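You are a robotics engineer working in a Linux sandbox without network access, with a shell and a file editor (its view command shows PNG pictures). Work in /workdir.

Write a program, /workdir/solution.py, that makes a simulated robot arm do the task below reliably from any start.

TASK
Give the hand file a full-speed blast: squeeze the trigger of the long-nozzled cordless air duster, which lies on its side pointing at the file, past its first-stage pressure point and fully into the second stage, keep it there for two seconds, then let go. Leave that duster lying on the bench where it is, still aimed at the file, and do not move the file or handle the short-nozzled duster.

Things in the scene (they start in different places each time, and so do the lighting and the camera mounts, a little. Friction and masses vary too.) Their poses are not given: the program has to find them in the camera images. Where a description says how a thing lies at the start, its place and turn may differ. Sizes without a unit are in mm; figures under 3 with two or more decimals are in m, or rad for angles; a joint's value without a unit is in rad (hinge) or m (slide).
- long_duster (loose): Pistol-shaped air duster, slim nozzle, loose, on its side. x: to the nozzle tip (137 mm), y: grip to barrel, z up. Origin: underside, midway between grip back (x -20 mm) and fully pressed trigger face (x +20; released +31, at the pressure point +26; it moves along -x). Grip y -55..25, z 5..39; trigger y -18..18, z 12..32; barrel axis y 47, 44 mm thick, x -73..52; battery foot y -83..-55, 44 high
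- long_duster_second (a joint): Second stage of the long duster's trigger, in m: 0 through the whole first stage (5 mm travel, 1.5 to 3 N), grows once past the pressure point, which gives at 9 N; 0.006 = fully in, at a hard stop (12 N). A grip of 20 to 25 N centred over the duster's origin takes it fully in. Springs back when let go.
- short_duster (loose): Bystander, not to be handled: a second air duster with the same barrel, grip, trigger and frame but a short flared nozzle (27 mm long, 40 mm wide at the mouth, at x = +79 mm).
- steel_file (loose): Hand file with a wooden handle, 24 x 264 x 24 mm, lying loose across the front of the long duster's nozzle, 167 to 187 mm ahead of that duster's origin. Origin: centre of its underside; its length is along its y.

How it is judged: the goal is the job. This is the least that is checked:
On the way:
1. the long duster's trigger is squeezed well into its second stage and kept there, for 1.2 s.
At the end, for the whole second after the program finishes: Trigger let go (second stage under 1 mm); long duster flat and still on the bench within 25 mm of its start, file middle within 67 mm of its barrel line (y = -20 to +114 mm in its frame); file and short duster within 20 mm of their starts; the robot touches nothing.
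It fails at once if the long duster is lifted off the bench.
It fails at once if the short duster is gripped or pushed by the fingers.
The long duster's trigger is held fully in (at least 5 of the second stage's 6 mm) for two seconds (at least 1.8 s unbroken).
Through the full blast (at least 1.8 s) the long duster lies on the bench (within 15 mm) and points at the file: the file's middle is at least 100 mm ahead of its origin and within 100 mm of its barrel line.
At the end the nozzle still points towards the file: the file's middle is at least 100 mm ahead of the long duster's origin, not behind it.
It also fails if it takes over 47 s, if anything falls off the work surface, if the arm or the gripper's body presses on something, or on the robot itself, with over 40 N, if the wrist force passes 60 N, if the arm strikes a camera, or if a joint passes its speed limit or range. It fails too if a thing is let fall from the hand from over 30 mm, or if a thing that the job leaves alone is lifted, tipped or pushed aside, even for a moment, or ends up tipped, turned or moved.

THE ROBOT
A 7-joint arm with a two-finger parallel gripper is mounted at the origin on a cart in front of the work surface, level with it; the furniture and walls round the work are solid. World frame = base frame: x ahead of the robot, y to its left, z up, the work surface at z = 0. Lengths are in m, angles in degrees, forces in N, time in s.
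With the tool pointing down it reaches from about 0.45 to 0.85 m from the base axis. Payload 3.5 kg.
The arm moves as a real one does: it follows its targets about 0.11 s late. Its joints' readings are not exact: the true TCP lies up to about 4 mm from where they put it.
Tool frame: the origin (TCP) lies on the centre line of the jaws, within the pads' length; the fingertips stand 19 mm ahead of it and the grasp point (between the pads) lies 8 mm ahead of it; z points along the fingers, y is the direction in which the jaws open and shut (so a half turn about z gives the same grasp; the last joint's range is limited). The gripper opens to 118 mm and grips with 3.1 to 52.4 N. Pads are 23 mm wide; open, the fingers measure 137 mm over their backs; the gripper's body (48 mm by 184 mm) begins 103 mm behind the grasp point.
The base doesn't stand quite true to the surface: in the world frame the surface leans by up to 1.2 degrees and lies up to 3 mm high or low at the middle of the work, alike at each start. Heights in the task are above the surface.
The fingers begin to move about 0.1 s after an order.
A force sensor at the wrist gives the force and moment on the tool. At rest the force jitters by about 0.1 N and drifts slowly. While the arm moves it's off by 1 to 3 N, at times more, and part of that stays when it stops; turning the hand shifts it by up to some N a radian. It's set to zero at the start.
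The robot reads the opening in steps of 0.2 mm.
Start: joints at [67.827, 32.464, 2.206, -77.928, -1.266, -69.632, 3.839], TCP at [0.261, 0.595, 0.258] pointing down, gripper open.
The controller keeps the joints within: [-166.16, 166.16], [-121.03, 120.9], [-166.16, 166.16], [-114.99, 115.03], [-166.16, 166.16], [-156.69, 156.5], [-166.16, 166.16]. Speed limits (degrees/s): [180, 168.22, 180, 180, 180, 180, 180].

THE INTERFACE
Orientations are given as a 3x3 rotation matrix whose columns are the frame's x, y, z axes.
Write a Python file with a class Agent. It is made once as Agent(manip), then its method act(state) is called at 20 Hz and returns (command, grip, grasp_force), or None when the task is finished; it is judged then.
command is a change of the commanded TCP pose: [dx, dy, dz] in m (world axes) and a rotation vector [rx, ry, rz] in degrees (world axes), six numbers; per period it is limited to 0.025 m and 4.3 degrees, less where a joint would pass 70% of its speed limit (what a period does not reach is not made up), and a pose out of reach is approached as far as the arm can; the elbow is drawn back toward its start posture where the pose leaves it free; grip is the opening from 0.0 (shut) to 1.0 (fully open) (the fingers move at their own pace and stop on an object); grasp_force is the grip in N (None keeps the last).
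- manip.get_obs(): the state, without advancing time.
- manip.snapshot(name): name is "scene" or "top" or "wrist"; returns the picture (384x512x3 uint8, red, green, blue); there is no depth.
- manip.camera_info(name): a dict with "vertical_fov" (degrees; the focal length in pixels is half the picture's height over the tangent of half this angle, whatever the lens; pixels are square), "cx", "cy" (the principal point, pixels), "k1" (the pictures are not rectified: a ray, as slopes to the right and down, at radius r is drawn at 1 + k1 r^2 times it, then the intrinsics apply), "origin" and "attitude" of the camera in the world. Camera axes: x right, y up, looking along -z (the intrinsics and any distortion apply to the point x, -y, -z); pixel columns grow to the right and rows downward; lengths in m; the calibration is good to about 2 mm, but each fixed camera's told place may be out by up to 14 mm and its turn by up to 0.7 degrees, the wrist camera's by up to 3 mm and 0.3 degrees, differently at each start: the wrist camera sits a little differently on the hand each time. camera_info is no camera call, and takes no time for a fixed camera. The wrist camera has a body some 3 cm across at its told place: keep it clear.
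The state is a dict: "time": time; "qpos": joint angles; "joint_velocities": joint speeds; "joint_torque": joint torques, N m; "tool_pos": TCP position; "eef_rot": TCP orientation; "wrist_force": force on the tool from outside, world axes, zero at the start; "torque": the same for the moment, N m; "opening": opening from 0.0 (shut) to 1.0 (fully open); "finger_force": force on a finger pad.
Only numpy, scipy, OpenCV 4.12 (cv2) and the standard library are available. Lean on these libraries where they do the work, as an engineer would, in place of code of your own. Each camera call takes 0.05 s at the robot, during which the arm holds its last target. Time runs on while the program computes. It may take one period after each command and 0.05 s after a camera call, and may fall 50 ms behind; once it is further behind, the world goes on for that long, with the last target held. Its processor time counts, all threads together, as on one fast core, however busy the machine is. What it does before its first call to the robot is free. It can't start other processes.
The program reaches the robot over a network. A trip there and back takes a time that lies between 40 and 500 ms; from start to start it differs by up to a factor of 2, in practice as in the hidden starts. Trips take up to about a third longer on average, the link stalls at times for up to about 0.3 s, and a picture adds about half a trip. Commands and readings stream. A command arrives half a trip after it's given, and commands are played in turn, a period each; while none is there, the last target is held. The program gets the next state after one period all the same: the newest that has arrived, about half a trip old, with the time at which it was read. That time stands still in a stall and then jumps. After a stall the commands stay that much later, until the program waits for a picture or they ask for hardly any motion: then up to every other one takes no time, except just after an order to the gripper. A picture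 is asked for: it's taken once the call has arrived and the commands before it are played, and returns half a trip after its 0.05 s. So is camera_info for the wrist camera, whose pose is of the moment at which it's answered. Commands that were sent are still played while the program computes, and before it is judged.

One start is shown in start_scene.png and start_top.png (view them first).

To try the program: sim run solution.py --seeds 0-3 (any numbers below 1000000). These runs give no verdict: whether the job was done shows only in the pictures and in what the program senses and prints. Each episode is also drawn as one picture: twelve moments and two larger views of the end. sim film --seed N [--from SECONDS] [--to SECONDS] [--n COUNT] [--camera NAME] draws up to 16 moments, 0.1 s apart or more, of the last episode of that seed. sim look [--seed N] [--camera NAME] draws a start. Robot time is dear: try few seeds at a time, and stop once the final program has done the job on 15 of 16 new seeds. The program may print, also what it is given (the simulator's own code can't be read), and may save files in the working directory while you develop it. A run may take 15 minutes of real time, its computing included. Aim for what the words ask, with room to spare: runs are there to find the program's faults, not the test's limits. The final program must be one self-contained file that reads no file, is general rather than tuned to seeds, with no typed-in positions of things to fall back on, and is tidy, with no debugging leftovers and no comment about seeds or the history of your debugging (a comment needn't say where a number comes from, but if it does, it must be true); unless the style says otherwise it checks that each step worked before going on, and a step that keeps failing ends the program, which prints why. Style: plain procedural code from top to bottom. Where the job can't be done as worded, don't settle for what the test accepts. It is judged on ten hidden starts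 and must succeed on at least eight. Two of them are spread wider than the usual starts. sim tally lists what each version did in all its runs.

View /workdir/start_scene.png

View /workdir/start_top.png

```bash
cd /workdir; ls -la; sim --help; sim run --help; sim look --help; sim film --help; nproc; python3 -c "import cv2,scipy;print(cv2.__version__,scipy.__version__)"
```

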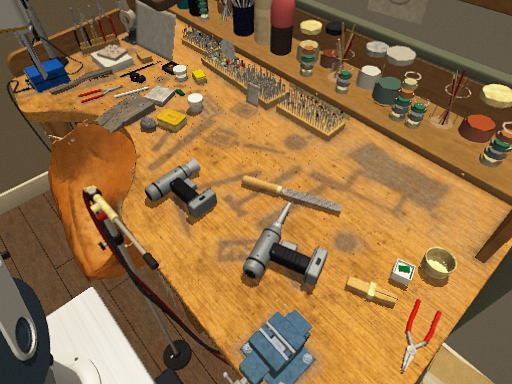

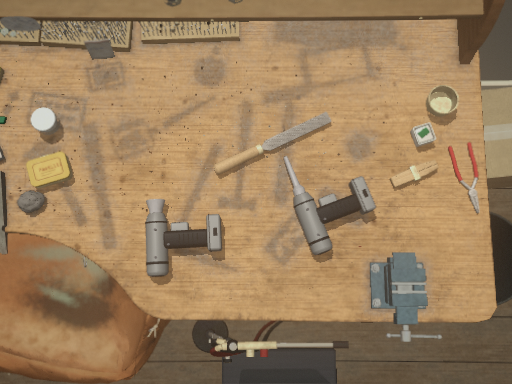

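```text
total 656
drwxr-xr-x  3 agent agent   4096 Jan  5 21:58 .
drwxr-xr-x 23 root  root    4096 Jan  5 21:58 ..
drwxr-xr-x  2 agent agent   4096 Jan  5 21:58 pics
-rw-r--r--  1 agent agent 374235 Jan  1  1970 start_scene.png
-rw-r--r--  1 agent agent 281773 Jan  1  1970 start_top.png
usage: sim [-h] {run,look,film,tally} ...

positional arguments:
  {run,look,film,tally}

options:
  -h, --help            show this help message and exit
usage: sim run [-h] [--seeds SEEDS] [--film] program

positional arguments:
  program

options:
  -h, --help     show this help message and exit
  --seeds SEEDS
  --film
usage: sim look [-h] [--seed SEED] [--camera CAMERA]

options:
  -h, --help       show this help message and exit
  --seed SEED
  --camera CAMERA
usage: sim film [-h] [--seed SEED] [--from START] [--to STOP] [--n N]
                [--camera CAMERA]

options:
  -h, --help       show this help message and exit
  --seed SEED
  --from START
  --to STOP
  --n N
  --camera CAMERA
4
4.12.0 1.16.1
```

```bash
cd /workdir; mkdir -p d; cat > probe.py <<'E'
import numpy as np, cv2, pickle, time, os
class Agent:
    def __init__(s,m):
        s.m=m
    def act(s,st):
        m=s.m; D={'st':st}
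        for n in ('top','scene','wrist'):
            t=m.get_obs()['time']
            D[n]=(m.snapshot(n),m.camera_info(n))
            print(n,t,m.get_obs()['time'],D[n][1])
        print(st)
        k=len([f for f in os.listdir('d') if f.startswith('p')])
        pickle.dump(D,open('d/p%d.pkl'%int(abs(D['top'][1]['origin'][0])*1e7),'wb'))
        return None
E
time sim run probe.py --seeds 0-1; ls d pics; sim look --seed 2 --camera top; sim tally
```

```text
seed 0: ran (2.23 s)
  peaks (forces smoothed over 0.04 s; joint_speed as a share of its limit): {'wrist_N': 0.11, 'joint_speed': 0.0}
  printed:
    top 0.0 0.2 {'vertical_fov': 32.41074902805071, 'cx': 247.60574944560258, 'cy': 182.37425354667198, 'k1': 0.0940463918132801, 'origin': array([0.33130607, 0.09704874, 1.32951975]), 'attitude': array([[-0.00307833,  0.98325967, -0.18218381],
           [-0.99992932, -0.00511878, -0.01073079],
           [-0.01148371,  0.1821379 ,  0.98320593]])}
    scene 0.2 0.4417 {'vertical_fov': 59.328027943502704, 'cx': 253.7144903281286, 'cy': 190.96759246622503, 'k1': 0.01771258749818623, 'origin': array([ 0.18237255, -0.34501227,  0.66146912]), 'attitude': array([[ 0.73992294,  0.52027066, -0.42641821],
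           [-0.67177733,  0.53845168, -0.50870916],
           [-0.03506085,  0.66286366,  0.74791878]])}
    wrist 0.4417 0.8583 {'vertical_fov': 69.121925326602, 'cx': 255.2630295196372, 'cy': 193.37876947082592, 'k1': 0.014477019269871085, 'origin': array([0.30438953, 0.65572019, 0.42378095]), 'attitude': array([[ 9.15590416e-01,  3.90238559e-01,  9.69951394e-02],
           [-4.02112112e-01,  8.88673556e-01,  2.20375044e-01],
           [-1.98175637e-04, -2.40776199e-01,  9.70580642e-01]])}
    {'time': 0.0, 'qpos': array([ 67.82614735,  32.51233712,   2.21310781, -77.95674408,
            -1.26136748, -69.63261663,   3.8398317 ]), 'joint_velocities': array([-0.10607557, -0.04404237, -0.08851578, -0.01525072,  0.05887307,
            0.1938662 ,  0.01053914]), 'joint_torque': array([ 2.13663486e-02, -5.56079476e+01, -1.72153999e+00,  1.51278114e+01,
           -5.71195845e-01, -3.33935223e-02,  1.19571736e-02]), 'tool_pos': array([0.26121083, 0.5949258 , 0.25675782]), 'eef_rot': array([[ 4.02050927e-01,  9.15617121e-01, -5.82363149e-04],
           [ 9.15616293e-01, -4.02051347e-01, -1.23190399e-03],
           [-1.36209227e-03, -3.79330469e-05, -9.99999072e-01]]), 'wrist_force': array([0., 0., 0.]), 'torque': array([-0.00340169, -0.00220034, -0.00511669]), 'finger_force': 0.0, 'opening': 1.0005936227951153}
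seed 1: ran (2.38 s)
  peaks (forces smoothed over 0.04 s; joint_speed as a share of its limit): {'wrist_N': 0.11, 'joint_speed': 0.0}
  printed:
    top 0.0 0.225 {'vertical_fov': 32.41074902805071, 'cx': 247.60574944560258, 'cy': 182.37425354667198, 'k1': 0.0940463918132801, 'origin': array([0.32122704, 0.08952137, 1.31854806]), 'attitude': array([[-0.01877134,  0.9871458 , -0.15871615],
           [-0.99971492, -0.02087405, -0.01159142],
           [-0.01475547,  0.15845331,  0.98725621]])}
    scene 0.225 0.5 {'vertical_fov': 59.328027943502704, 'cx': 253.7144903281286, 'cy': 190.96759246622503, 'k1': 0.01771258749818623, 'origin': array([ 0.2020218 , -0.32422727,  0.65681958]), 'attitude': array([[ 0.74429501,  0.49827867, -0.44468338],
           [-0.66777372,  0.54512075, -0.50687437],
           [-0.01015855,  0.67421194,  0.73846806]])}
    wrist 0.5 0.9917 {'vertical_fov': 69.121925326602, 'cx': 255.2630295196372, 'cy': 193.37876947082592, 'k1': 0.014477019269871085, 'origin': array([0.30439156, 0.65571918, 0.4237831 ]), 'attitude': array([[ 9.15590444e-01,  3.90238622e-01,  9.69946258e-02],
           [-4.02112049e-01,  8.88673739e-01,  2.20374420e-01],
           [-1.97966733e-04, -2.40775421e-01,  9.70580835e-01]])}
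    {'time': 0.0, 'qpos': array([ 67.82679656,  32.5129321 ,   2.21220242, -77.95739031,
            -1.26118408, -69.63089941,   3.83854847]), 'joint_velocities': array([-0.09070753, -0.00501305,  0.11199013,  0.07566584,  0.0720651 ,
            0.11409408,  0.04064792]), 'joint_torque': array([ 2.31107991e-02, -5.55949673e+01, -1.71529986e+00,  1.51432631e+01,
           -5.59633097e-01, -2.84081515e-02,  1.17539359e-02]), 'tool_pos': array([0.26121217, 0.59492843, 0.25674761]), 'eef_rot': array([[ 4.02033069e-01,  9.15624967e-01, -5.74969715e-04],
           [ 9.15624147e-01, -4.02033479e-01, -1.22609313e-03],
           [-1.35379856e-03, -3.35261690e-05, -9.99999083e-01]]), 'wrist_force': array([0., 0., 0.]), 'torque': array([ 0.0050492 , -0.01155233,  0.00341787]), 'finger_force': 0.0, 'opening': 1.0005936227951153}
2 run
d:
p3212270.pkl
p3313060.pkl

pics:
picture: /workdir/pics/look_1.png
version 1, probe.py: 2 runs, on seeds 0-1; peak wrist force 0 N, highest fall 0 mm, largest shift of a thing to be left alone 0 mm
The program as it stands hasn't run.

real	0m6.260s
user	0m0.031s
sys	0m0.000s
```

```bash
cd /workdir; for s in 3 4 5 6 7 8 9 10 11 12 13; do sim look --seed $s --camera top; done; python3 -c "
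import cv2,numpy as np
I=[cv2.imread('pics/look_%d.png'%i) for i in range(1,13)]
print(I[0].shape)
cv2.imwrite('m.png',np.vstack([np.hstack(I[i:i+3]) for i in (0,3,6,9)]))
a=cv2.imread('start_top.png')[100:300,120:400];b=cv2.imread('start_scene.png')[130:310,110:390]
cv2.imwrite('z.png',cv2.resize(np.vstack([a,b]),None,fx=4,fy=4,interpolation=cv2.INTER_CUBIC))
"
```

View /workdir/m.png

View /workdir/z.png

```text
picture: /workdir/pics/look_2.png
picture: /workdir/pics/look_3.png
picture: /workdir/pics/look_4.png
picture: /workdir/pics/look_5.png
picture: /workdir/pics/look_6.png
picture: /workdir/pics/look_7.png
picture: /workdir/pics/look_8.png
picture: /workdir/pics/look_9.png
picture: /workdir/pics/look_10.png
picture: /workdir/pics/look_11.png
picture: /workdir/pics/look_12.png
(384, 512, 3)
```

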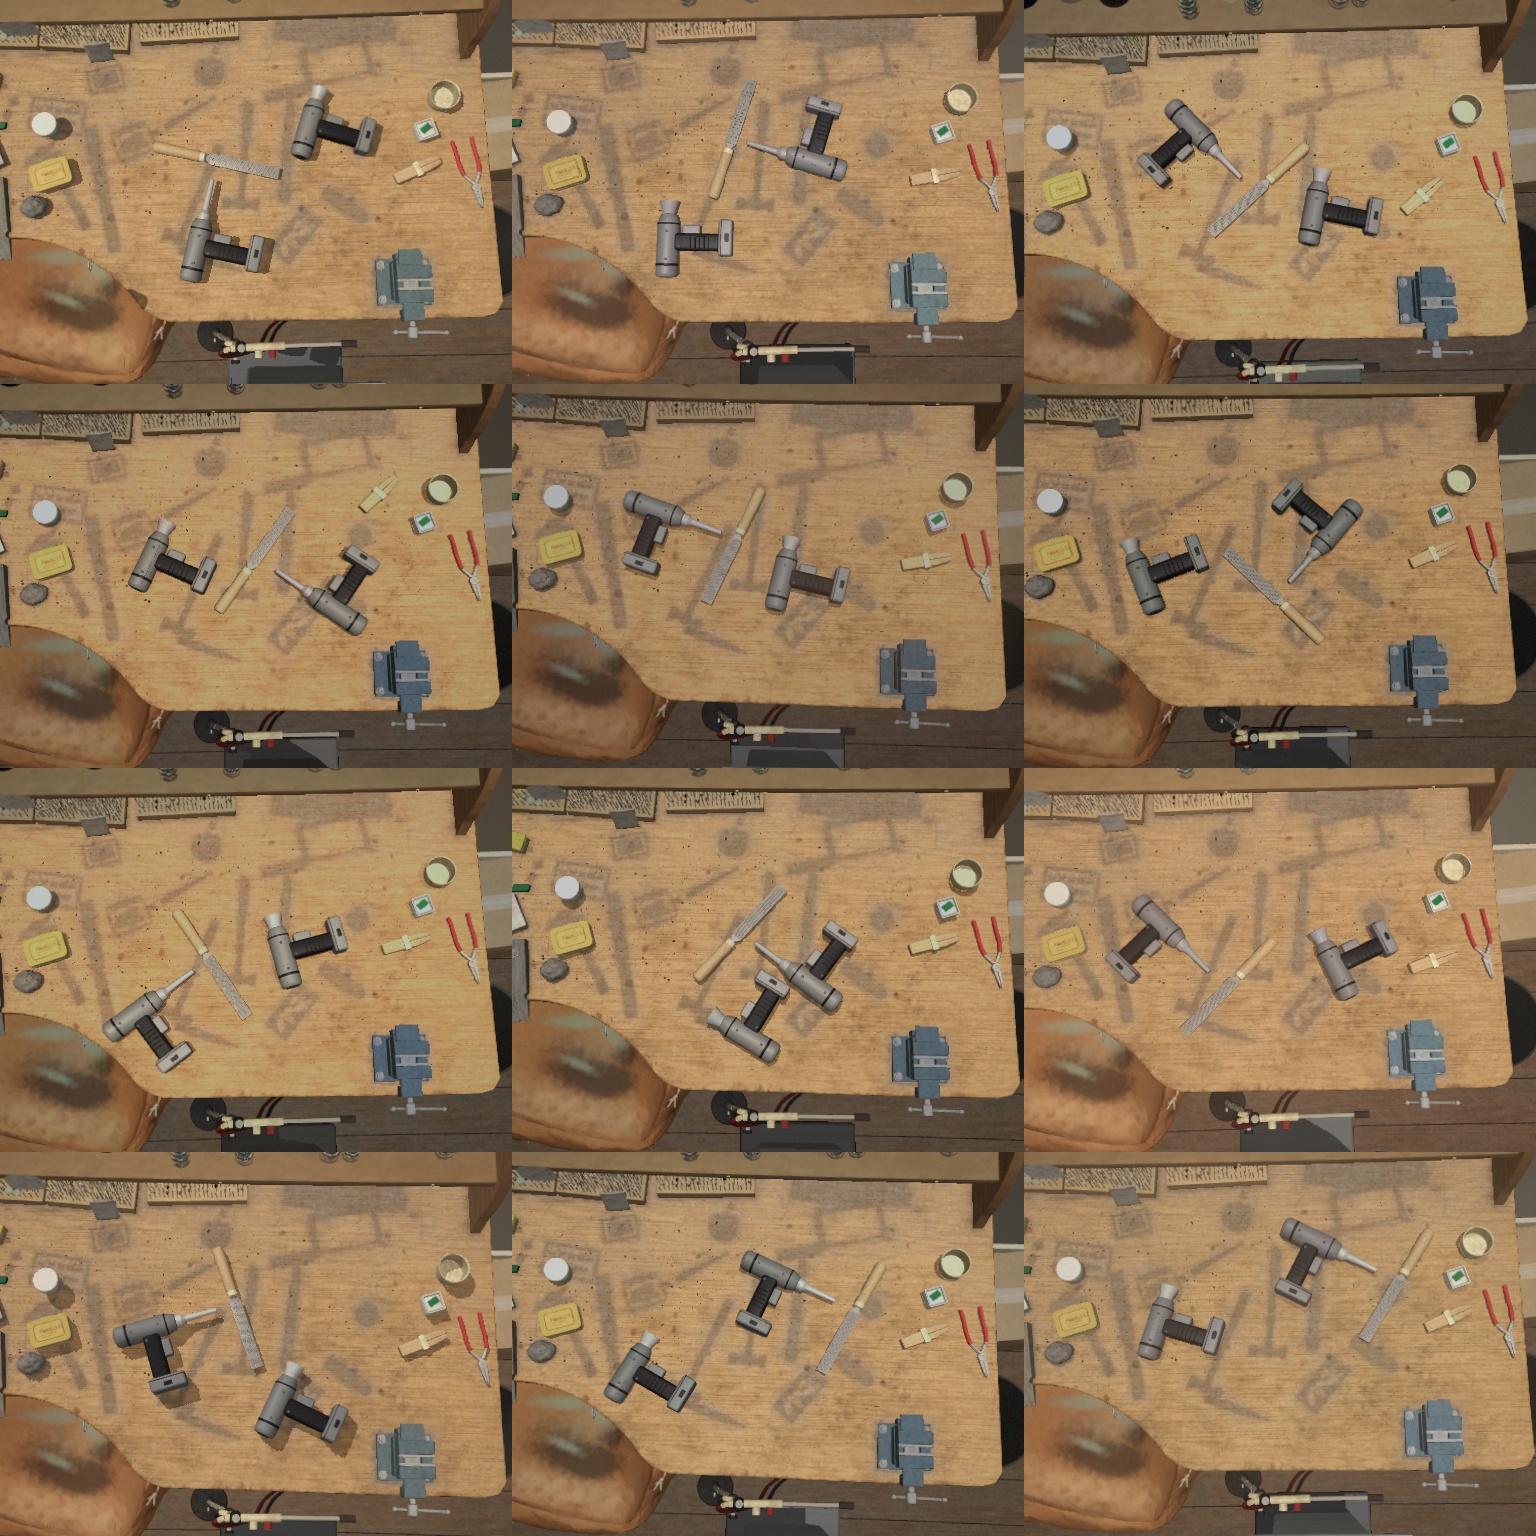

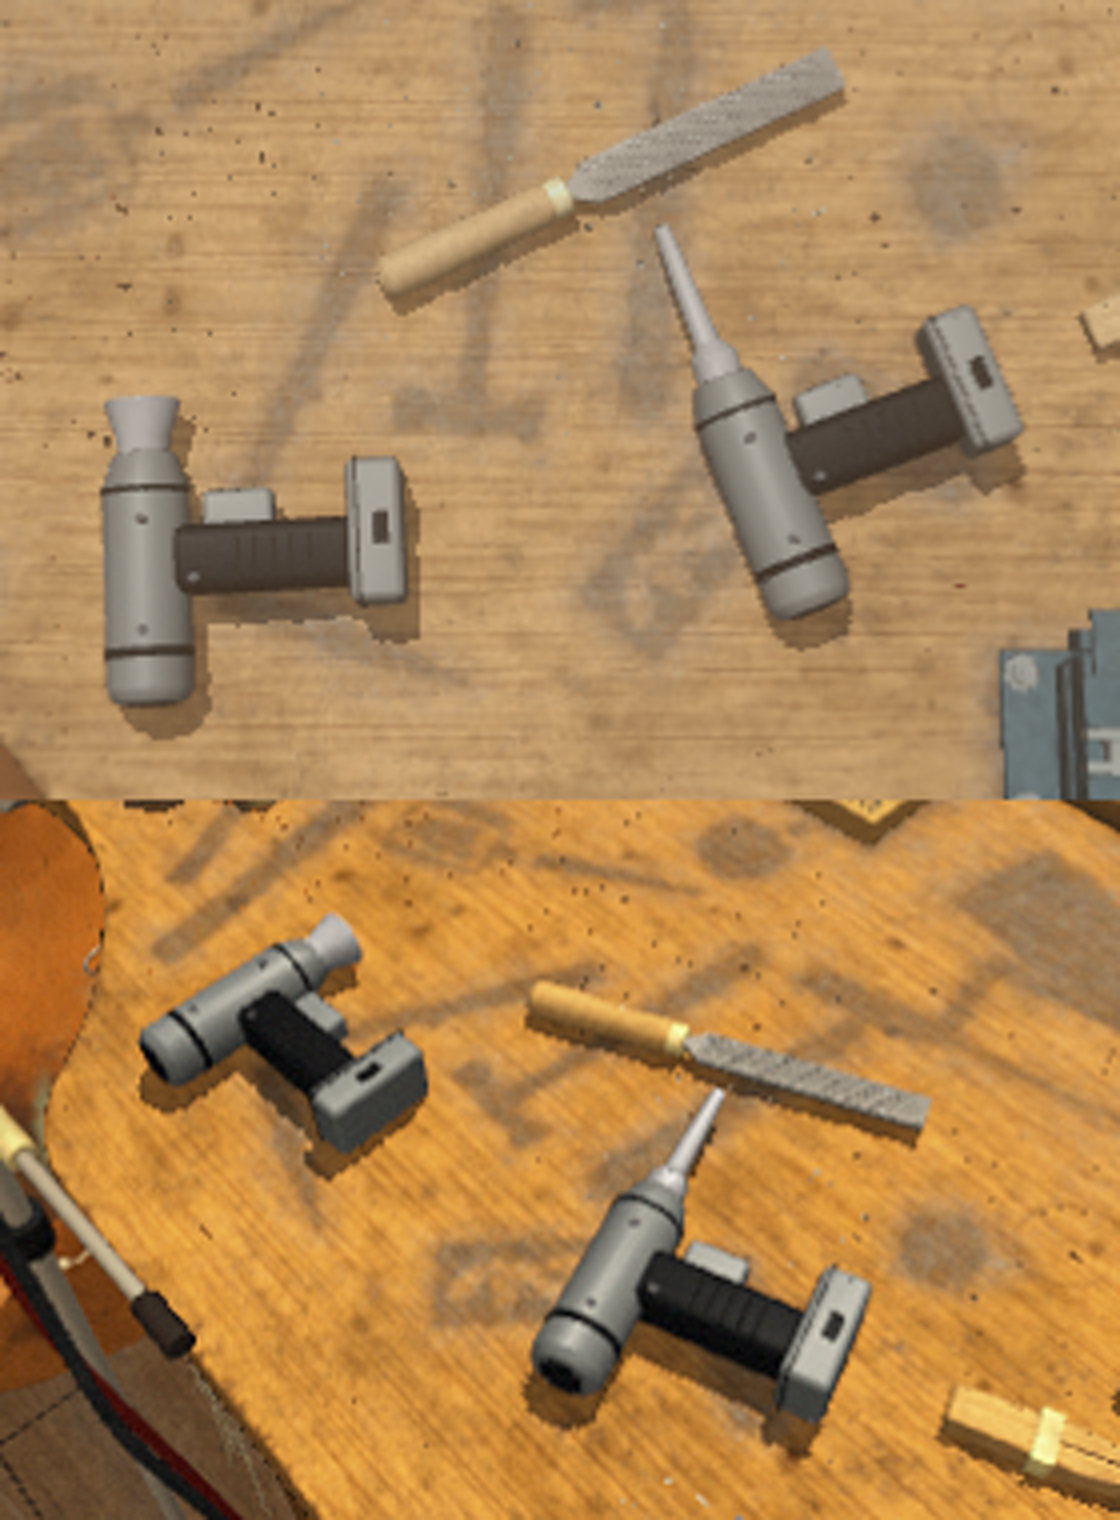

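```bash
cd /workdir; cat > base.py <<'E'
import cv2
import numpy as np
from scipy.spatial.transform import Rotation

PERIOD = 0.05

def project(points, cam):
    """Pixel (column, row) of world points."""
    p = (points - cam["origin"]) @ cam["attitude"]
    slopes = np.stack([p[..., 0], -p[..., 1]], -1) / -p[..., 2:]
    slopes = slopes * (1 + cam["k1"] * (slopes ** 2).sum(-1, keepdims=True))
    focal = 192 / np.tan(np.radians(cam["vertical_fov"]) / 2)
    return slopes * focal + [cam["cx"], cam["cy"]]

CELL = 0.0025
MAP_X = np.arange(0.25, 1.0, CELL)
MAP_Y = np.arange(-0.5, 0.6, CELL)

def plan_view(picture, cam):
    x, y = np.meshgrid(MAP_X, MAP_Y)
    pixels = project(np.dstack([x, y, np.full_like(x, 0.028)]), cam).astype(np.float32)
    return cv2.remap(picture, pixels, None, cv2.INTER_LINEAR, borderMode=cv2.BORDER_REPLICATE)

def colour_maps(picture):
    rgb = picture.astype(np.float32)
    light = rgb.sum(2) + 1
    warmth = (rgb[..., 0] - rgb[..., 2]) / light
    dark = np.clip((0.55 - light / np.median(light)) / 0.15, 0, 1)
    grey = np.clip((0.65 - warmth / np.median(warmth)) / 0.3, 0, 1) * (1 - dark)
    return grey, dark

GRIP=[(-20,16,-55,25)]
SHELL=[(-73,52,25,69),(-28,46,-83,-55),(16,31,-18,18)]
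NOZZLE=[(88,132,44,50)]
FLARE=[(68,78,31,38),(68,78,56,63)]
HALF=60
def stencil(rects,yaw,half=HALF):
    m=np.zeros((2*half+1,)*2,np.uint8)
    c,s=np.cos(yaw),np.sin(yaw)
    for x0,x1,y0,y1 in rects:
        p=np.array([[x0,y0],[x1,y0],[x1,y1],[x0,y1]])@[[c,s],[-s,c]]/1000/CELL+half
        cv2.fillConvexPoly(m,np.round(p*16).astype(np.int32),1,shift=4)
    return m.astype(np.float32)

def find(picture,cam):
    g,d=colour_maps(picture)
    g=plan_view(g,cam);d=plan_view(d,cam)
    yaws=np.radians(np.arange(0,360,5))
    S=[]
    for yaw in yaws:
        a=stencil(SHELL,yaw);b=stencil(GRIP,yaw);u=np.maximum(a,b)
        r=cv2.dilate(u,np.ones((11,11)))-cv2.dilate(u,np.ones((3,3)))
        r/=r.sum()
        S.append((cv2.filter2D(g,-1,a/a.sum()-r)+cv2.filter2D(d,-1,b/b.sum()-r))/2)
    S=np.array(S);best=S.max(0);out=[]
    for k in range(3):
        _,v,_,(c,r)=cv2.minMaxLoc(best);yaw=yaws[S[:,r,c].argmax()]
        cv2.circle(best,(c,r),28,-1,-1)
        patch=cv2.getRectSubPix(g,(2*HALF+1,)*2,(c,r))
        n=max(np.average(patch,weights=stencil(NOZZLE,yaw+e)) for e in np.radians([-6,-4,-2,0,2,4,6]))
        f=np.average(patch,weights=stencil(FLARE,yaw))
        out.append((v,MAP_X[c],MAP_Y[r],yaw,n,f))
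    return np.array(out)
E
cat > t1.py <<'E'
from base import *
import pickle,time
np.set_printoptions(precision=2,suppress=True,linewidth=200)
cam=pickle.load(open('d/p3313060.pkl','rb'))['top'][1]
V=[]
for i in range(1,13):
    im=cv2.imread('pics/look_%d.png'%i)[...,::-1].copy()
    t=time.process_time();o=find(im,cam);print(i+1,*o,time.process_time()-t)
    g,d=colour_maps(im);V.append(np.dstack([g,g,d])*255)
cv2.imwrite('m.png',np.vstack([np.hstack(V[i:i+3]) for i in (0,3,6,9)]))
E
python3 t1.py
```

View /workdir/m.png

```text
2 [ 0.83  0.68 -0.06  5.93  0.01  0.87] [0.77 0.44 0.17 6.02 0.93 0.  ] [0.38 0.28 0.18 4.63 0.   0.  ] 0.7493867759999999
3 [ 0.74  0.66 -0.    1.22  0.99  0.23] [0.6  0.46 0.25 0.   0.   0.89] [ 0.4   0.87 -0.35  1.66  0.    0.  ] 0.6649887540000001
4 [ 0.83  0.51 -0.02  6.11  0.08  0.85] [0.82 0.65 0.3  3.93 0.95 0.25] [0.47 0.99 0.44 1.75 0.   0.  ] 0.6816018230000003
5 [0.77 0.58 0.27 5.85 0.   0.73] [ 0.77  0.53 -0.08  0.96  0.92  0.02] [0.38 0.27 0.19 4.45 0.17 0.05] 0.67364727
6 [0.74 0.65 0.33 4.36 0.98 0.18] [0.63 0.55 0.02 6.02 0.01 0.91] [ 0.39  0.86 -0.35  1.75  0.    0.  ] 0.6742391710000004
7 [0.81 0.57 0.33 0.35 0.09 0.86] [0.8  0.68 0.02 2.44 0.98 0.11] [ 0.38  0.86 -0.32  1.57  0.    0.  ] 0.6837698149999998
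8 [ 0.82  0.58 -0.    0.26  0.    0.95] [0.75 0.42 0.3  5.41 0.99 0.35] [ 0.39  0.86 -0.33  1.66  0.    0.  ] 0.6952383449999999
9 [ 0.76  0.55 -0.01  0.87  0.89  0.19] [0.74 0.44 0.12 0.96 0.   0.67] [0.4  0.27 0.18 4.54 0.02 0.  ] 0.6804240319999995
10 [ 0.78  0.56 -0.05  0.44  0.    0.9 ] [0.76 0.6  0.37 3.93 0.97 0.07] [ 0.38  0.39 -0.36  1.57  0.    0.  ] 0.6918215810000001
11 [0.82 0.42 0.01 5.85 0.01 0.95] [0.8  0.54 0.3  4.97 0.98 0.05] [0.39 0.25 0.17 3.23 0.   0.  ] 0.6842172259999995
12 [0.77 0.49 0.33 5.76 0.   0.74] [0.75 0.66 0.1  4.28 0.87 0.29] [0.4  0.27 0.21 4.63 0.   0.  ] 0.6884958409999999
13 [0.66 0.73 0.04 4.28 0.95 0.32] [0.64 0.58 0.3  6.02 0.08 0.84] [ 0.39  0.91 -0.38  2.53  0.    0.25] 0.7691701720000008
[ WARN:0@8.681] global loadsave.cpp:1063 imwrite_ Unsupported depth image for selected encoder is fallbacked to CV_8U.
```

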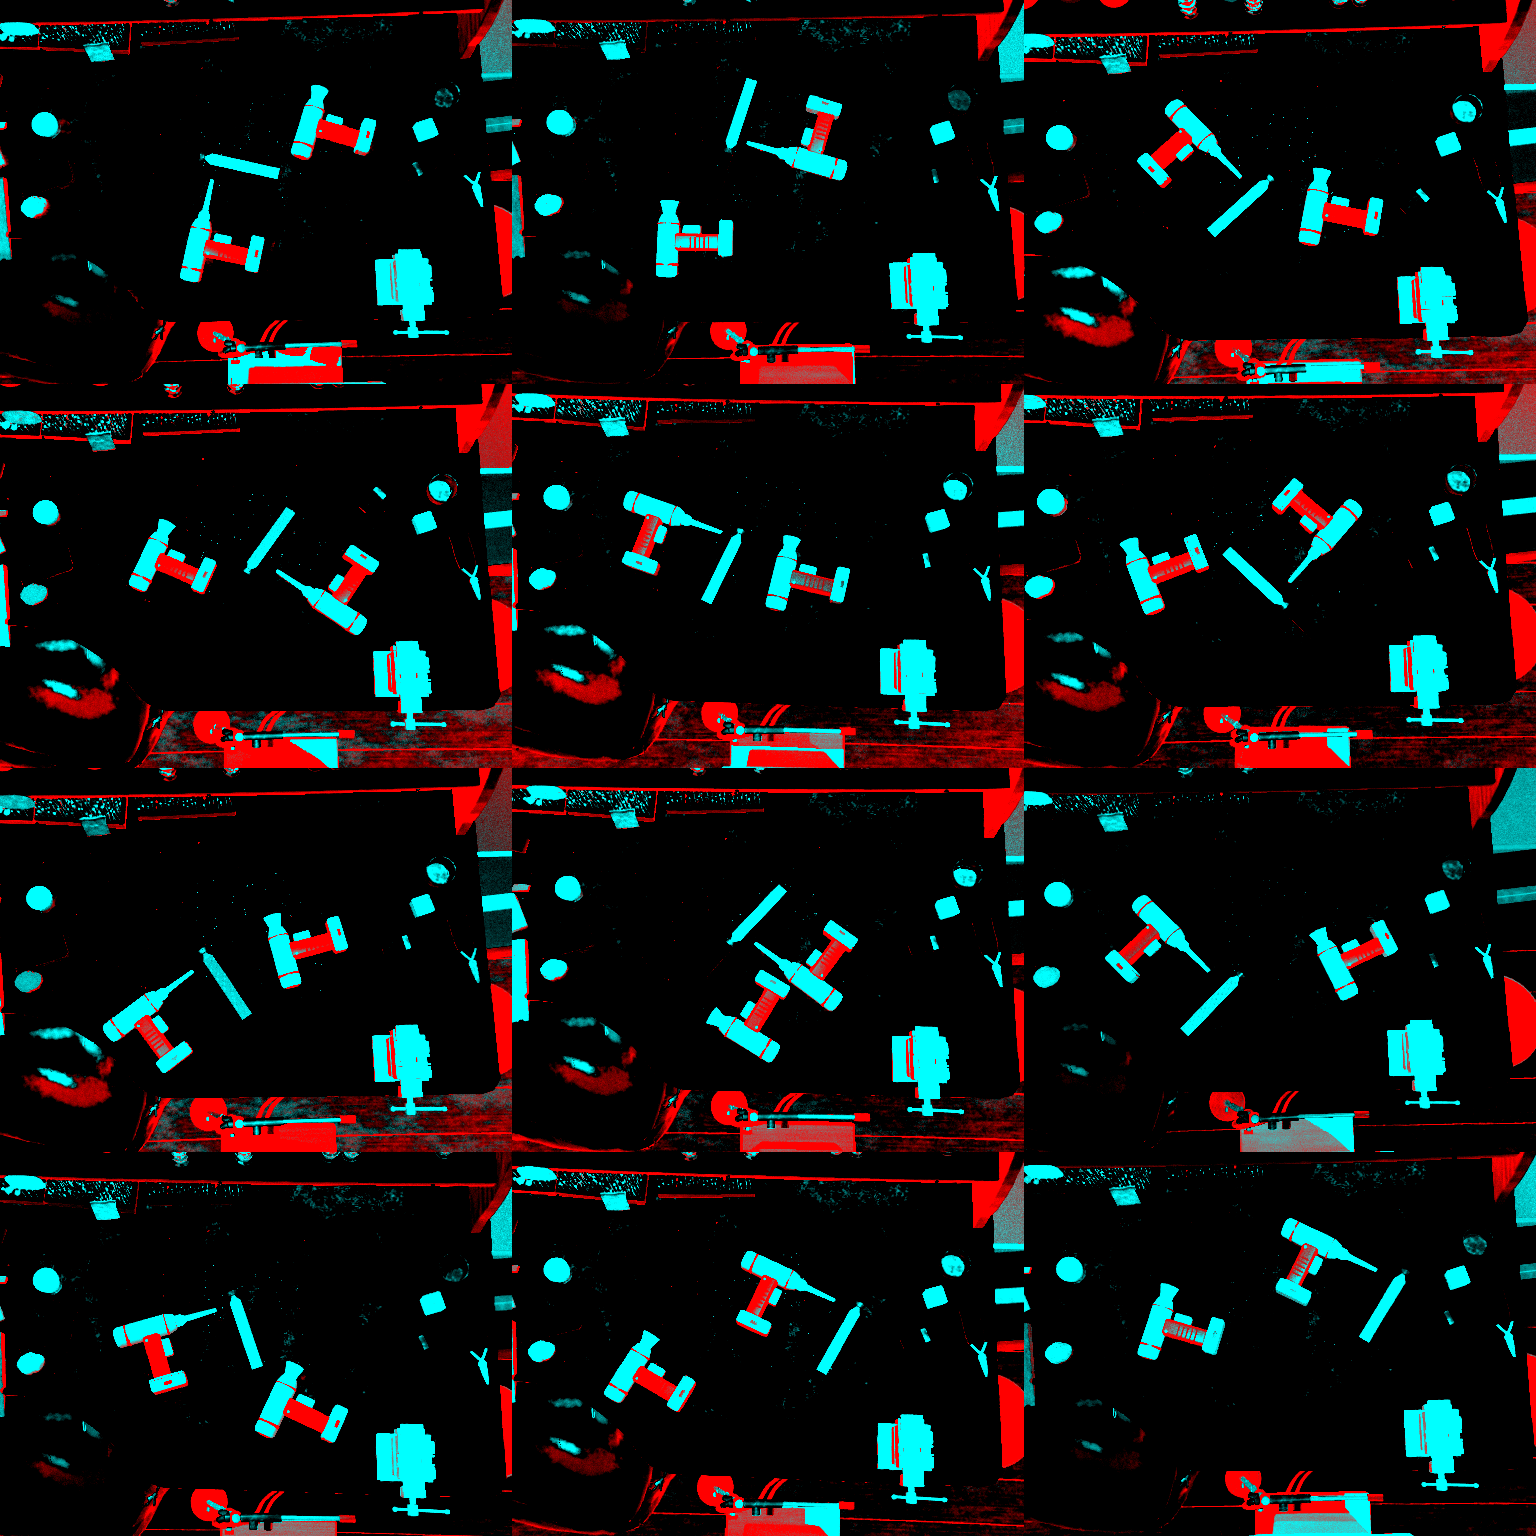

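```bash
cd /workdir; (cat base.py; cat <<'E'
import pickle
class Agent:
    def __init__(s,m):
        s.m=m; s.g=s.run()
    def act(s,st):
        return next(s.g,None)
    def move(s,p,R,grip=1.0):
        st=s.m.get_obs()
        d=np.r_[p-st['tool_pos'],Rotation.from_matrix(R@st['eef_rot'].T).as_rotvec(degrees=True)]
        n=int(max(np.linalg.norm(d[:3])/0.2,np.linalg.norm(d[3:])/45,0.5)/PERIOD)
        for f in np.diff((1-np.cos(np.linspace(0,np.pi,n+1)))/2): yield d*f,grip,10
        for i in range(16):
            yield np.zeros(6),grip,10
            st=s.m.get_obs()
            if i%3==0: print(round(st['time'],2),((st['tool_pos']-p)*1000).round(1),st['wrist_force'].round(1),st['qpos'].round(),st['opening'])
    def run(s):
        m=s.m
        D=[(m.snapshot('top'),m.camera_info('top'),m.get_obs())]
        o=find(*D[0][:2])[:2];o=o[o[:,4].argmax()];print(o)
        a=o[3]+np.pi/2
        if np.cos(a-np.arctan2(o[2],o[1]))<0:a+=np.pi
        c,n=np.cos(a),np.sin(a);R=np.array([[c,n,0],[n,-c,0],[0,0,-1]])
        ex=np.array([np.cos(o[3]),np.sin(o[3]),0])
        for z,dx in((.25,0),(.12,-.06),(.12,.08),(.085,0)):
            yield from s.move(np.array([o[1],o[2],z])+ex*dx,R)
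            D.append((m.snapshot('wrist'),m.camera_info('wrist'),m.get_obs()))
        pickle.dump((o,D),open('d/w%d.pkl'%int(abs(D[0][1]['origin'][0])*1e7),'wb'))
E
) > probe.py; sim run probe.py --seeds 9-11; python3 -c "
import cv2,numpy as np,pickle,glob
R=[]
for f in sorted(glob.glob('d/w*')):
    print(f);o,D=pickle.load(open(f,'rb'));R.append(np.hstack([d[0] for d in D[1:]]))
cv2.imwrite('m.png',np.vstack(R)[...,::-1])"; ls pics
```

View /workdir/m.png

```text
seed 9: ran (12.7 s, 0.75 s of it while the program computed)
  peaks (forces smoothed over 0.04 s; joint_speed as a share of its limit): {'wrist_N': 1.77, 'joint_speed': 0.23}
  printed:
    [ 0.77659404  0.5425     -0.01        0.87266463  0.96693271  0.30974114]
    4.33 [-5.2  6.9  0.8] [-0.9 -0.   0.1] [ 18.  27. -22. -93.  11. -62.  32.] 1.0005936227951153
    4.45 [-1.6  2.7 -0. ] [-0.3 -0.2 -0.5] [ 17.  27. -21. -92.  11. -63.  33.] 1.0005936227951153
    4.6 [-0.1  0.4 -1. ] [-0.8 -0.3  0. ] [ 16.  27. -21. -92.  10. -63.  33.] 1.0005936227951153
    4.78 [ 1.2  0.8 -1.5] [-0.8 -0.5 -0.2] [ 16.  27. -19. -92.  10. -63.  34.] 1.0005936227951153
    4.92 [2.3 0.7 0.8] [-0.4 -0.2  0.4] [ 15.  27. -19. -92.   9. -63.  34.] 1.0005936227951153
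    5.08 [0.5 0.5 0.7] [-0.9 -0.1 -0.2] [ 15.  26. -18. -92.   9. -63.  35.] 1.0005936227951153
    6.33 [10.8 10.7 36.9] [-1.1 -0.3 -0.8] [   9.   29.  -14. -104.    9.  -48.   30.] 1.0005936227951153
    6.48 [1.8 0.8 9.1] [-0.3 -0.8 -1.2] [   7.   31.  -14. -106.   10.  -44.   28.] 1.0005936227951153
    6.62 [ 0.4 -0.8  2.5] [-0.7 -0.2 -0.6] [   7.   31.  -14. -107.   10.  -43.   28.] 1.0005936227951153
    6.78 [ 0.7 -0.4  1.6] [-0.7 -0.4 -0.3] [   7.   31.  -14. -107.   10.  -43.   28.] 1.0005936227951153
    6.92 [ 0.4 -0.2  0.7] [-0.7 -0.6  0. ] [   7.   32.  -14. -107.   11.  -43.   28.] 1.0005936227951153
    7.09 [ 0.2 -0.1  0.2] [-0.9 -0.5 -0. ] [   7.   32.  -14. -107.   11.  -43.   28.] 1.0005936227951153
    8.28 [-26.8 -31.   -2.5] [ 0.3 -0.7 -0.4] [ 13.  36. -12. -98.  10. -47.  37.] 1.0005936227951153
    8.41 [-8.8 -8.6 -3.1] [-0.5  0.8 -1. ] [ 14.  38. -11. -95.   9. -49.  40.] 1.0005936227951153
    8.57 [-1.8 -0.4 -2.3] [-0.8 -0.2 -0. ] [ 15.  38. -10. -93.   9. -49.  41.] 1.0005936227951153
    8.72 [-1.5  2.  -2.6] [-0.8  0.2  0.1] [ 15.  38. -10. -93.   8. -49.  41.] 1.0005936227951153
    8.87 [-0.8  2.1 -2.3] [-0.5 -0.5 -0.6] [ 14.  38. -10. -93.   8. -49.  42.] 1.0005936227951153
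    9.0 [ 0.4  1.1 -0.6] [-0.7 -0.3 -0.4] [ 14.  38.  -9. -93.   7. -49.  42.] 1.0005936227951153
    10.06 [24.  28.3 16.2] [-1.   0.2  0.6] [ 11.  36.  -8. -99.   7. -45.  39.] 1.0005936227951153
    10.21 [5.1 5.3 4.1] [-1.6 -0.8 -0.2] [   9.   36.   -8. -103.    7.  -42.   37.] 1.0005936227951153
    10.36 [-0.2 -1.3  0.1] [-0.6 -0.8 -0.5] [   8.   36.   -8. -104.    7.  -41.   36.] 1.0005936227951153
    10.51 [-0.  -0.  -0.4] [-1.  -0.3 -0.3] [   8.   36.   -8. -104.    7.  -41.   36.] 1.0005936227951153
    10.67 [-0.2  0.4 -0.5] [-0.8 -0.4 -0.4] [   8.   36.   -8. -104.    7.  -41.   36.] 1.0005936227951153
    10.79 [-0.2  0.4 -0.5] [-0.9 -0.4 -0.1] [   8.   36.   -8. -104.    7.  -41.   36.] 1.0005936227951153
seed 10: ran (11.47 s, 0.77 s of it while the program computed)
  peaks (forces smoothed over 0.04 s; joint_speed as a share of its limit): {'wrist_N': 2.21, 'joint_speed': 0.28}
  printed:
    [0.76010442 0.5825     0.3375     3.92699082 0.91082036 0.29189909]
    3.42 [-7.1  3.7  3.2] [ 0.3  0.5 -0.2] [ 42.  39. -16. -71.  10. -71.  69.] 1.0005936227951153
    3.57 [-1.  -0.8  2.6] [ 0.8 -0.1 -0.4] [ 41.  39. -16. -70.  10. -72.  70.] 1.0005936227951153
    3.73 [ 0.1 -0.1  0.5] [0.5 0.  0.6] [ 40.  39. -14. -70.   9. -72.  71.] 1.0005936227951153
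    3.87 [ 0.6  0.9 -1.1] [ 0.2 -0.1  0.2] [ 40.  39. -13. -70.   9. -72.  72.] 1.0005936227951153
    4.03 [ 1.5  1.6 -0.7] [0.4 0.2 0. ] [ 39.  39. -12. -70.   8. -72.  72.] 1.0005936227951153
    4.17 [0.4 0.6 0.2] [0.5 0.2 0.2] [ 39.  38. -12. -71.   8. -72.  73.] 1.0005936227951153
    5.33 [-26.  -26.1  77. ] [ 1.1 -0.8  0.8] [ 37.  42.  -8. -71.   6. -67.  74.] 1.0005936227951153
    5.48 [-14.6 -13.2  29.8] [ 0.7  0.3 -0.8] [ 37.  46.  -7. -70.   5. -64.  75.] 1.0005936227951153
    5.54 [-10.7  -9.2  15.9] [ 0.7  0.4 -1.4] [ 37.  47.  -6. -70.   5. -63.  75.] 1.0005936227951153
    5.78 [-1.8 -1.4 -2.1] [0.5 0.3 0. ] [ 36.  49.  -5. -69.   4. -62.  76.] 1.0005936227951153
    5.92 [-0.7 -0.7 -2.6] [ 0.4  0.3 -0. ] [ 36.  49.  -4. -69.   4. -62.  76.] 1.0005936227951153
    6.08 [ 0.2  0.1 -1.7] [ 0.1  0.3 -0.1] [ 36.  49.  -4. -69.   3. -62.  77.] 1.0005936227951153
    7.38 [18.4 22.3 -0.1] [-0.4 -0.2 -0.2] [ 35.  39.  -4. -90.   3. -51.  74.] 1.0005936227951153
    7.53 [1.6 5.2 1.1] [-0.7 -0.5  0.7] [ 35.  37.  -5. -94.   4. -49.  73.] 1.0005936227951153
    7.67 [-0.6  1.9  0.1] [0.6 0.1 0.1] [ 35.  37.  -5. -95.   4. -49.  73.] 1.0005936227951153
    7.83 [-0.5  0.3 -0.4] [0.4 0.3 0.1] [ 34.  37.  -5. -95.   4. -49.  73.] 1.0005936227951153
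    7.97 [-0.4 -1.1 -0.8] [ 0.2 -0.1  0.1] [ 34.  37.  -5. -95.   4. -49.  73.] 1.0005936227951153
    8.12 [-0.3 -2.4 -1. ] [0.3 0.5 0.2] [ 34.  37.  -5. -95.   4. -49.  73.] 1.0005936227951153
    9.03 [-15.1 -14.8  10.5] [ 1.   1.4 -0.2] [ 34.  42.  -2. -87.   2. -51.  76.] 1.0005936227951153
    9.18 [-2.8 -1.6 -0.2] [ 1.1  0.5 -0.9] [ 34.  45.  -2. -84.   2. -52.  77.] 1.0005936227951153
    9.33 [-0.5 -0.4  0.5] [ 0.6 -0.4 -0.4] [ 34.  45.  -1. -83.   1. -52.  77.] 1.0005936227951153
    9.47 [-0.1 -0.   0.7] [ 0.4 -0.  -0.5] [ 34.  45.  -1. -83.   1. -52.  77.] 1.0005936227951153
    9.62 [-0.   0.2  0.6] [ 0.2  0.2 -0.3] [ 34.  45.  -1. -83.   1. -52.  77.] 1.0005936227951153
    9.78 [0.1 0.3 0.5] [ 0.2  0.  -0.2] [ 33.  45.  -1. -83.   1. -52.  77.] 1.0005936227951153
seed 11: ran (11.17 s, 0.84 s of it while the program computed)
  peaks (forces smoothed over 0.04 s; joint_speed as a share of its limit): {'wrist_N': 1.7, 'joint_speed': 0.17}
  printed:
    [0.78859794 0.5275     0.285      4.97418837 0.97951311 0.07026494]
    3.06 [-7.3  6.7  1.1] [ 0.4 -0.3  0.2] [ 39.  30. -11. -85.   6. -65.  11.] 1.0005936227951153
    3.22 [ 0.1 -2.1  0.5] [ 0.  -1.2  0.2] [ 38.  30. -11. -85.   6. -65.  12.] 1.0005936227951153
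    3.37 [ 0.1 -0.4 -0.4] [-0.3  0.6  0. ] [ 38.  30. -10. -85.   6. -65.  12.] 1.0005936227951153
    3.48 [ 0.3  0.7 -0.9] [0.  0.3 0.4] [ 38.  30. -10. -85.   5. -65.  12.] 1.0005936227951153
    3.67 [ 1.1  1.1 -1.4] [-0.5  0.1  0.3] [ 37.  30.  -9. -85.   5. -65.  12.] 1.0005936227951153
    3.72 [ 1.3  1.2 -0.9] [-0.4  0.3 -0.1] [ 37.  30.  -9. -85.   5. -65.  13.] 1.0005936227951153
    5.14 [  6.  -14.9  27.7] [-0.6  1.   0.3] [ 39.  36.  -6. -90.   4. -53.  17.] 1.0005936227951153
    5.28 [ 2.7 -5.2  5.8] [-0.1  0.1 -0.7] [ 40.  38.  -5. -91.   4. -51.  18.] 1.0005936227951153
    5.44 [ 1.4 -1.3  1.3] [-0.3  0.1  0.3] [ 40.  38.  -5. -91.   4. -51.  18.] 1.0005936227951153
    5.59 [0.5 0.3 0.7] [-0.4 -0.3  0.2] [ 40.  38.  -5. -91.   4. -51.  19.] 1.0005936227951153
    5.73 [-0.3  1.3  0.1] [-0.3 -0.4  0.2] [ 40.  38.  -5. -91.   4. -51.  19.] 1.0005936227951153
    5.89 [-1.3  2.4 -0.4] [-0.1 -0.1  0.4] [ 40.  38.  -4. -91.   4. -51.  19.] 1.0005936227951153
    7.02 [-6.2 24.7  0.8] [-0.9 -0.6  0.2] [ 29.  36.  -4. -96.   3. -48.   9.] 1.0005936227951153
    7.17 [-0.   1.7  1.1] [-0.5 -0.7  0.1] [ 27.  35.  -4. -96.   3. -48.   7.] 1.0005936227951153
    7.31 [ 0.7 -1.1  1.1] [-0.4 -0.   0.1] [ 26.  35.  -4. -96.   3. -48.   6.] 1.0005936227951153
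    7.47 [0.2 0.3 0.9] [-0.3 -0.1  0.2] [ 26.  35.  -4. -97.   3. -48.   6.] 1.0005936227951153
    7.62 [0.1 0.6 1. ] [-0.3 -0.   0.2] [ 26.  35.  -4. -97.   3. -48.   6.] 1.0005936227951153
    7.76 [0.3 0.2 1.1] [-0.3 -0.1  0.3] [ 26.  35.  -4. -97.   3. -48.   6.] 1.0005936227951153
    8.69 [  5.8 -26.6  12.6] [0.2 1.1 0.3] [ 31.  38.  -3. -97.   3. -46.  12.] 1.0005936227951153
    8.83 [-2.4 -6.   1. ] [-0.9  0.1  0. ] [ 33.  39.  -3. -96.   3. -45.  14.] 1.0005936227951153
    8.99 [-0.9 -1.6  0.3] [-0.2 -0.5  0.3] [ 33.  39.  -3. -96.   2. -45.  14.] 1.0005936227951153
    9.14 [-0.2 -0.9  0.6] [-0.3 -0.3  0.3] [ 33.  39.  -3. -96.   2. -45.  14.] 1.0005936227951153
    9.29 [-0.2  0.1  0.6] [-0.2  0.   0.3] [ 33.  39.  -3. -96.   2. -45.  15.] 1.0005936227951153
    9.44 [-0.4  0.5 -0. ] [-0.4  0.2  0.4] [ 33.  39.  -3. -96.   2. -45.  15.] 1.0005936227951153
seed 9 drawn, picture: /workdir/pics/film_5_9.png
seed 10 drawn, picture: /workdir/pics/film_5_10.png
seed 11 drawn, picture: /workdir/pics/film_5_11.png
3 run
d/w2985413.pkl
d/w3045571.pkl
d/w3150944.pkl
film_5_10.png
film_5_11.png
film_5_9.png
look_1.png
look_10.png
look_11.png
look_12.png
look_2.png
look_3.png
look_4.png
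look_5.png
look_6.png
look_7.png
look_8.png
look_9.png
```

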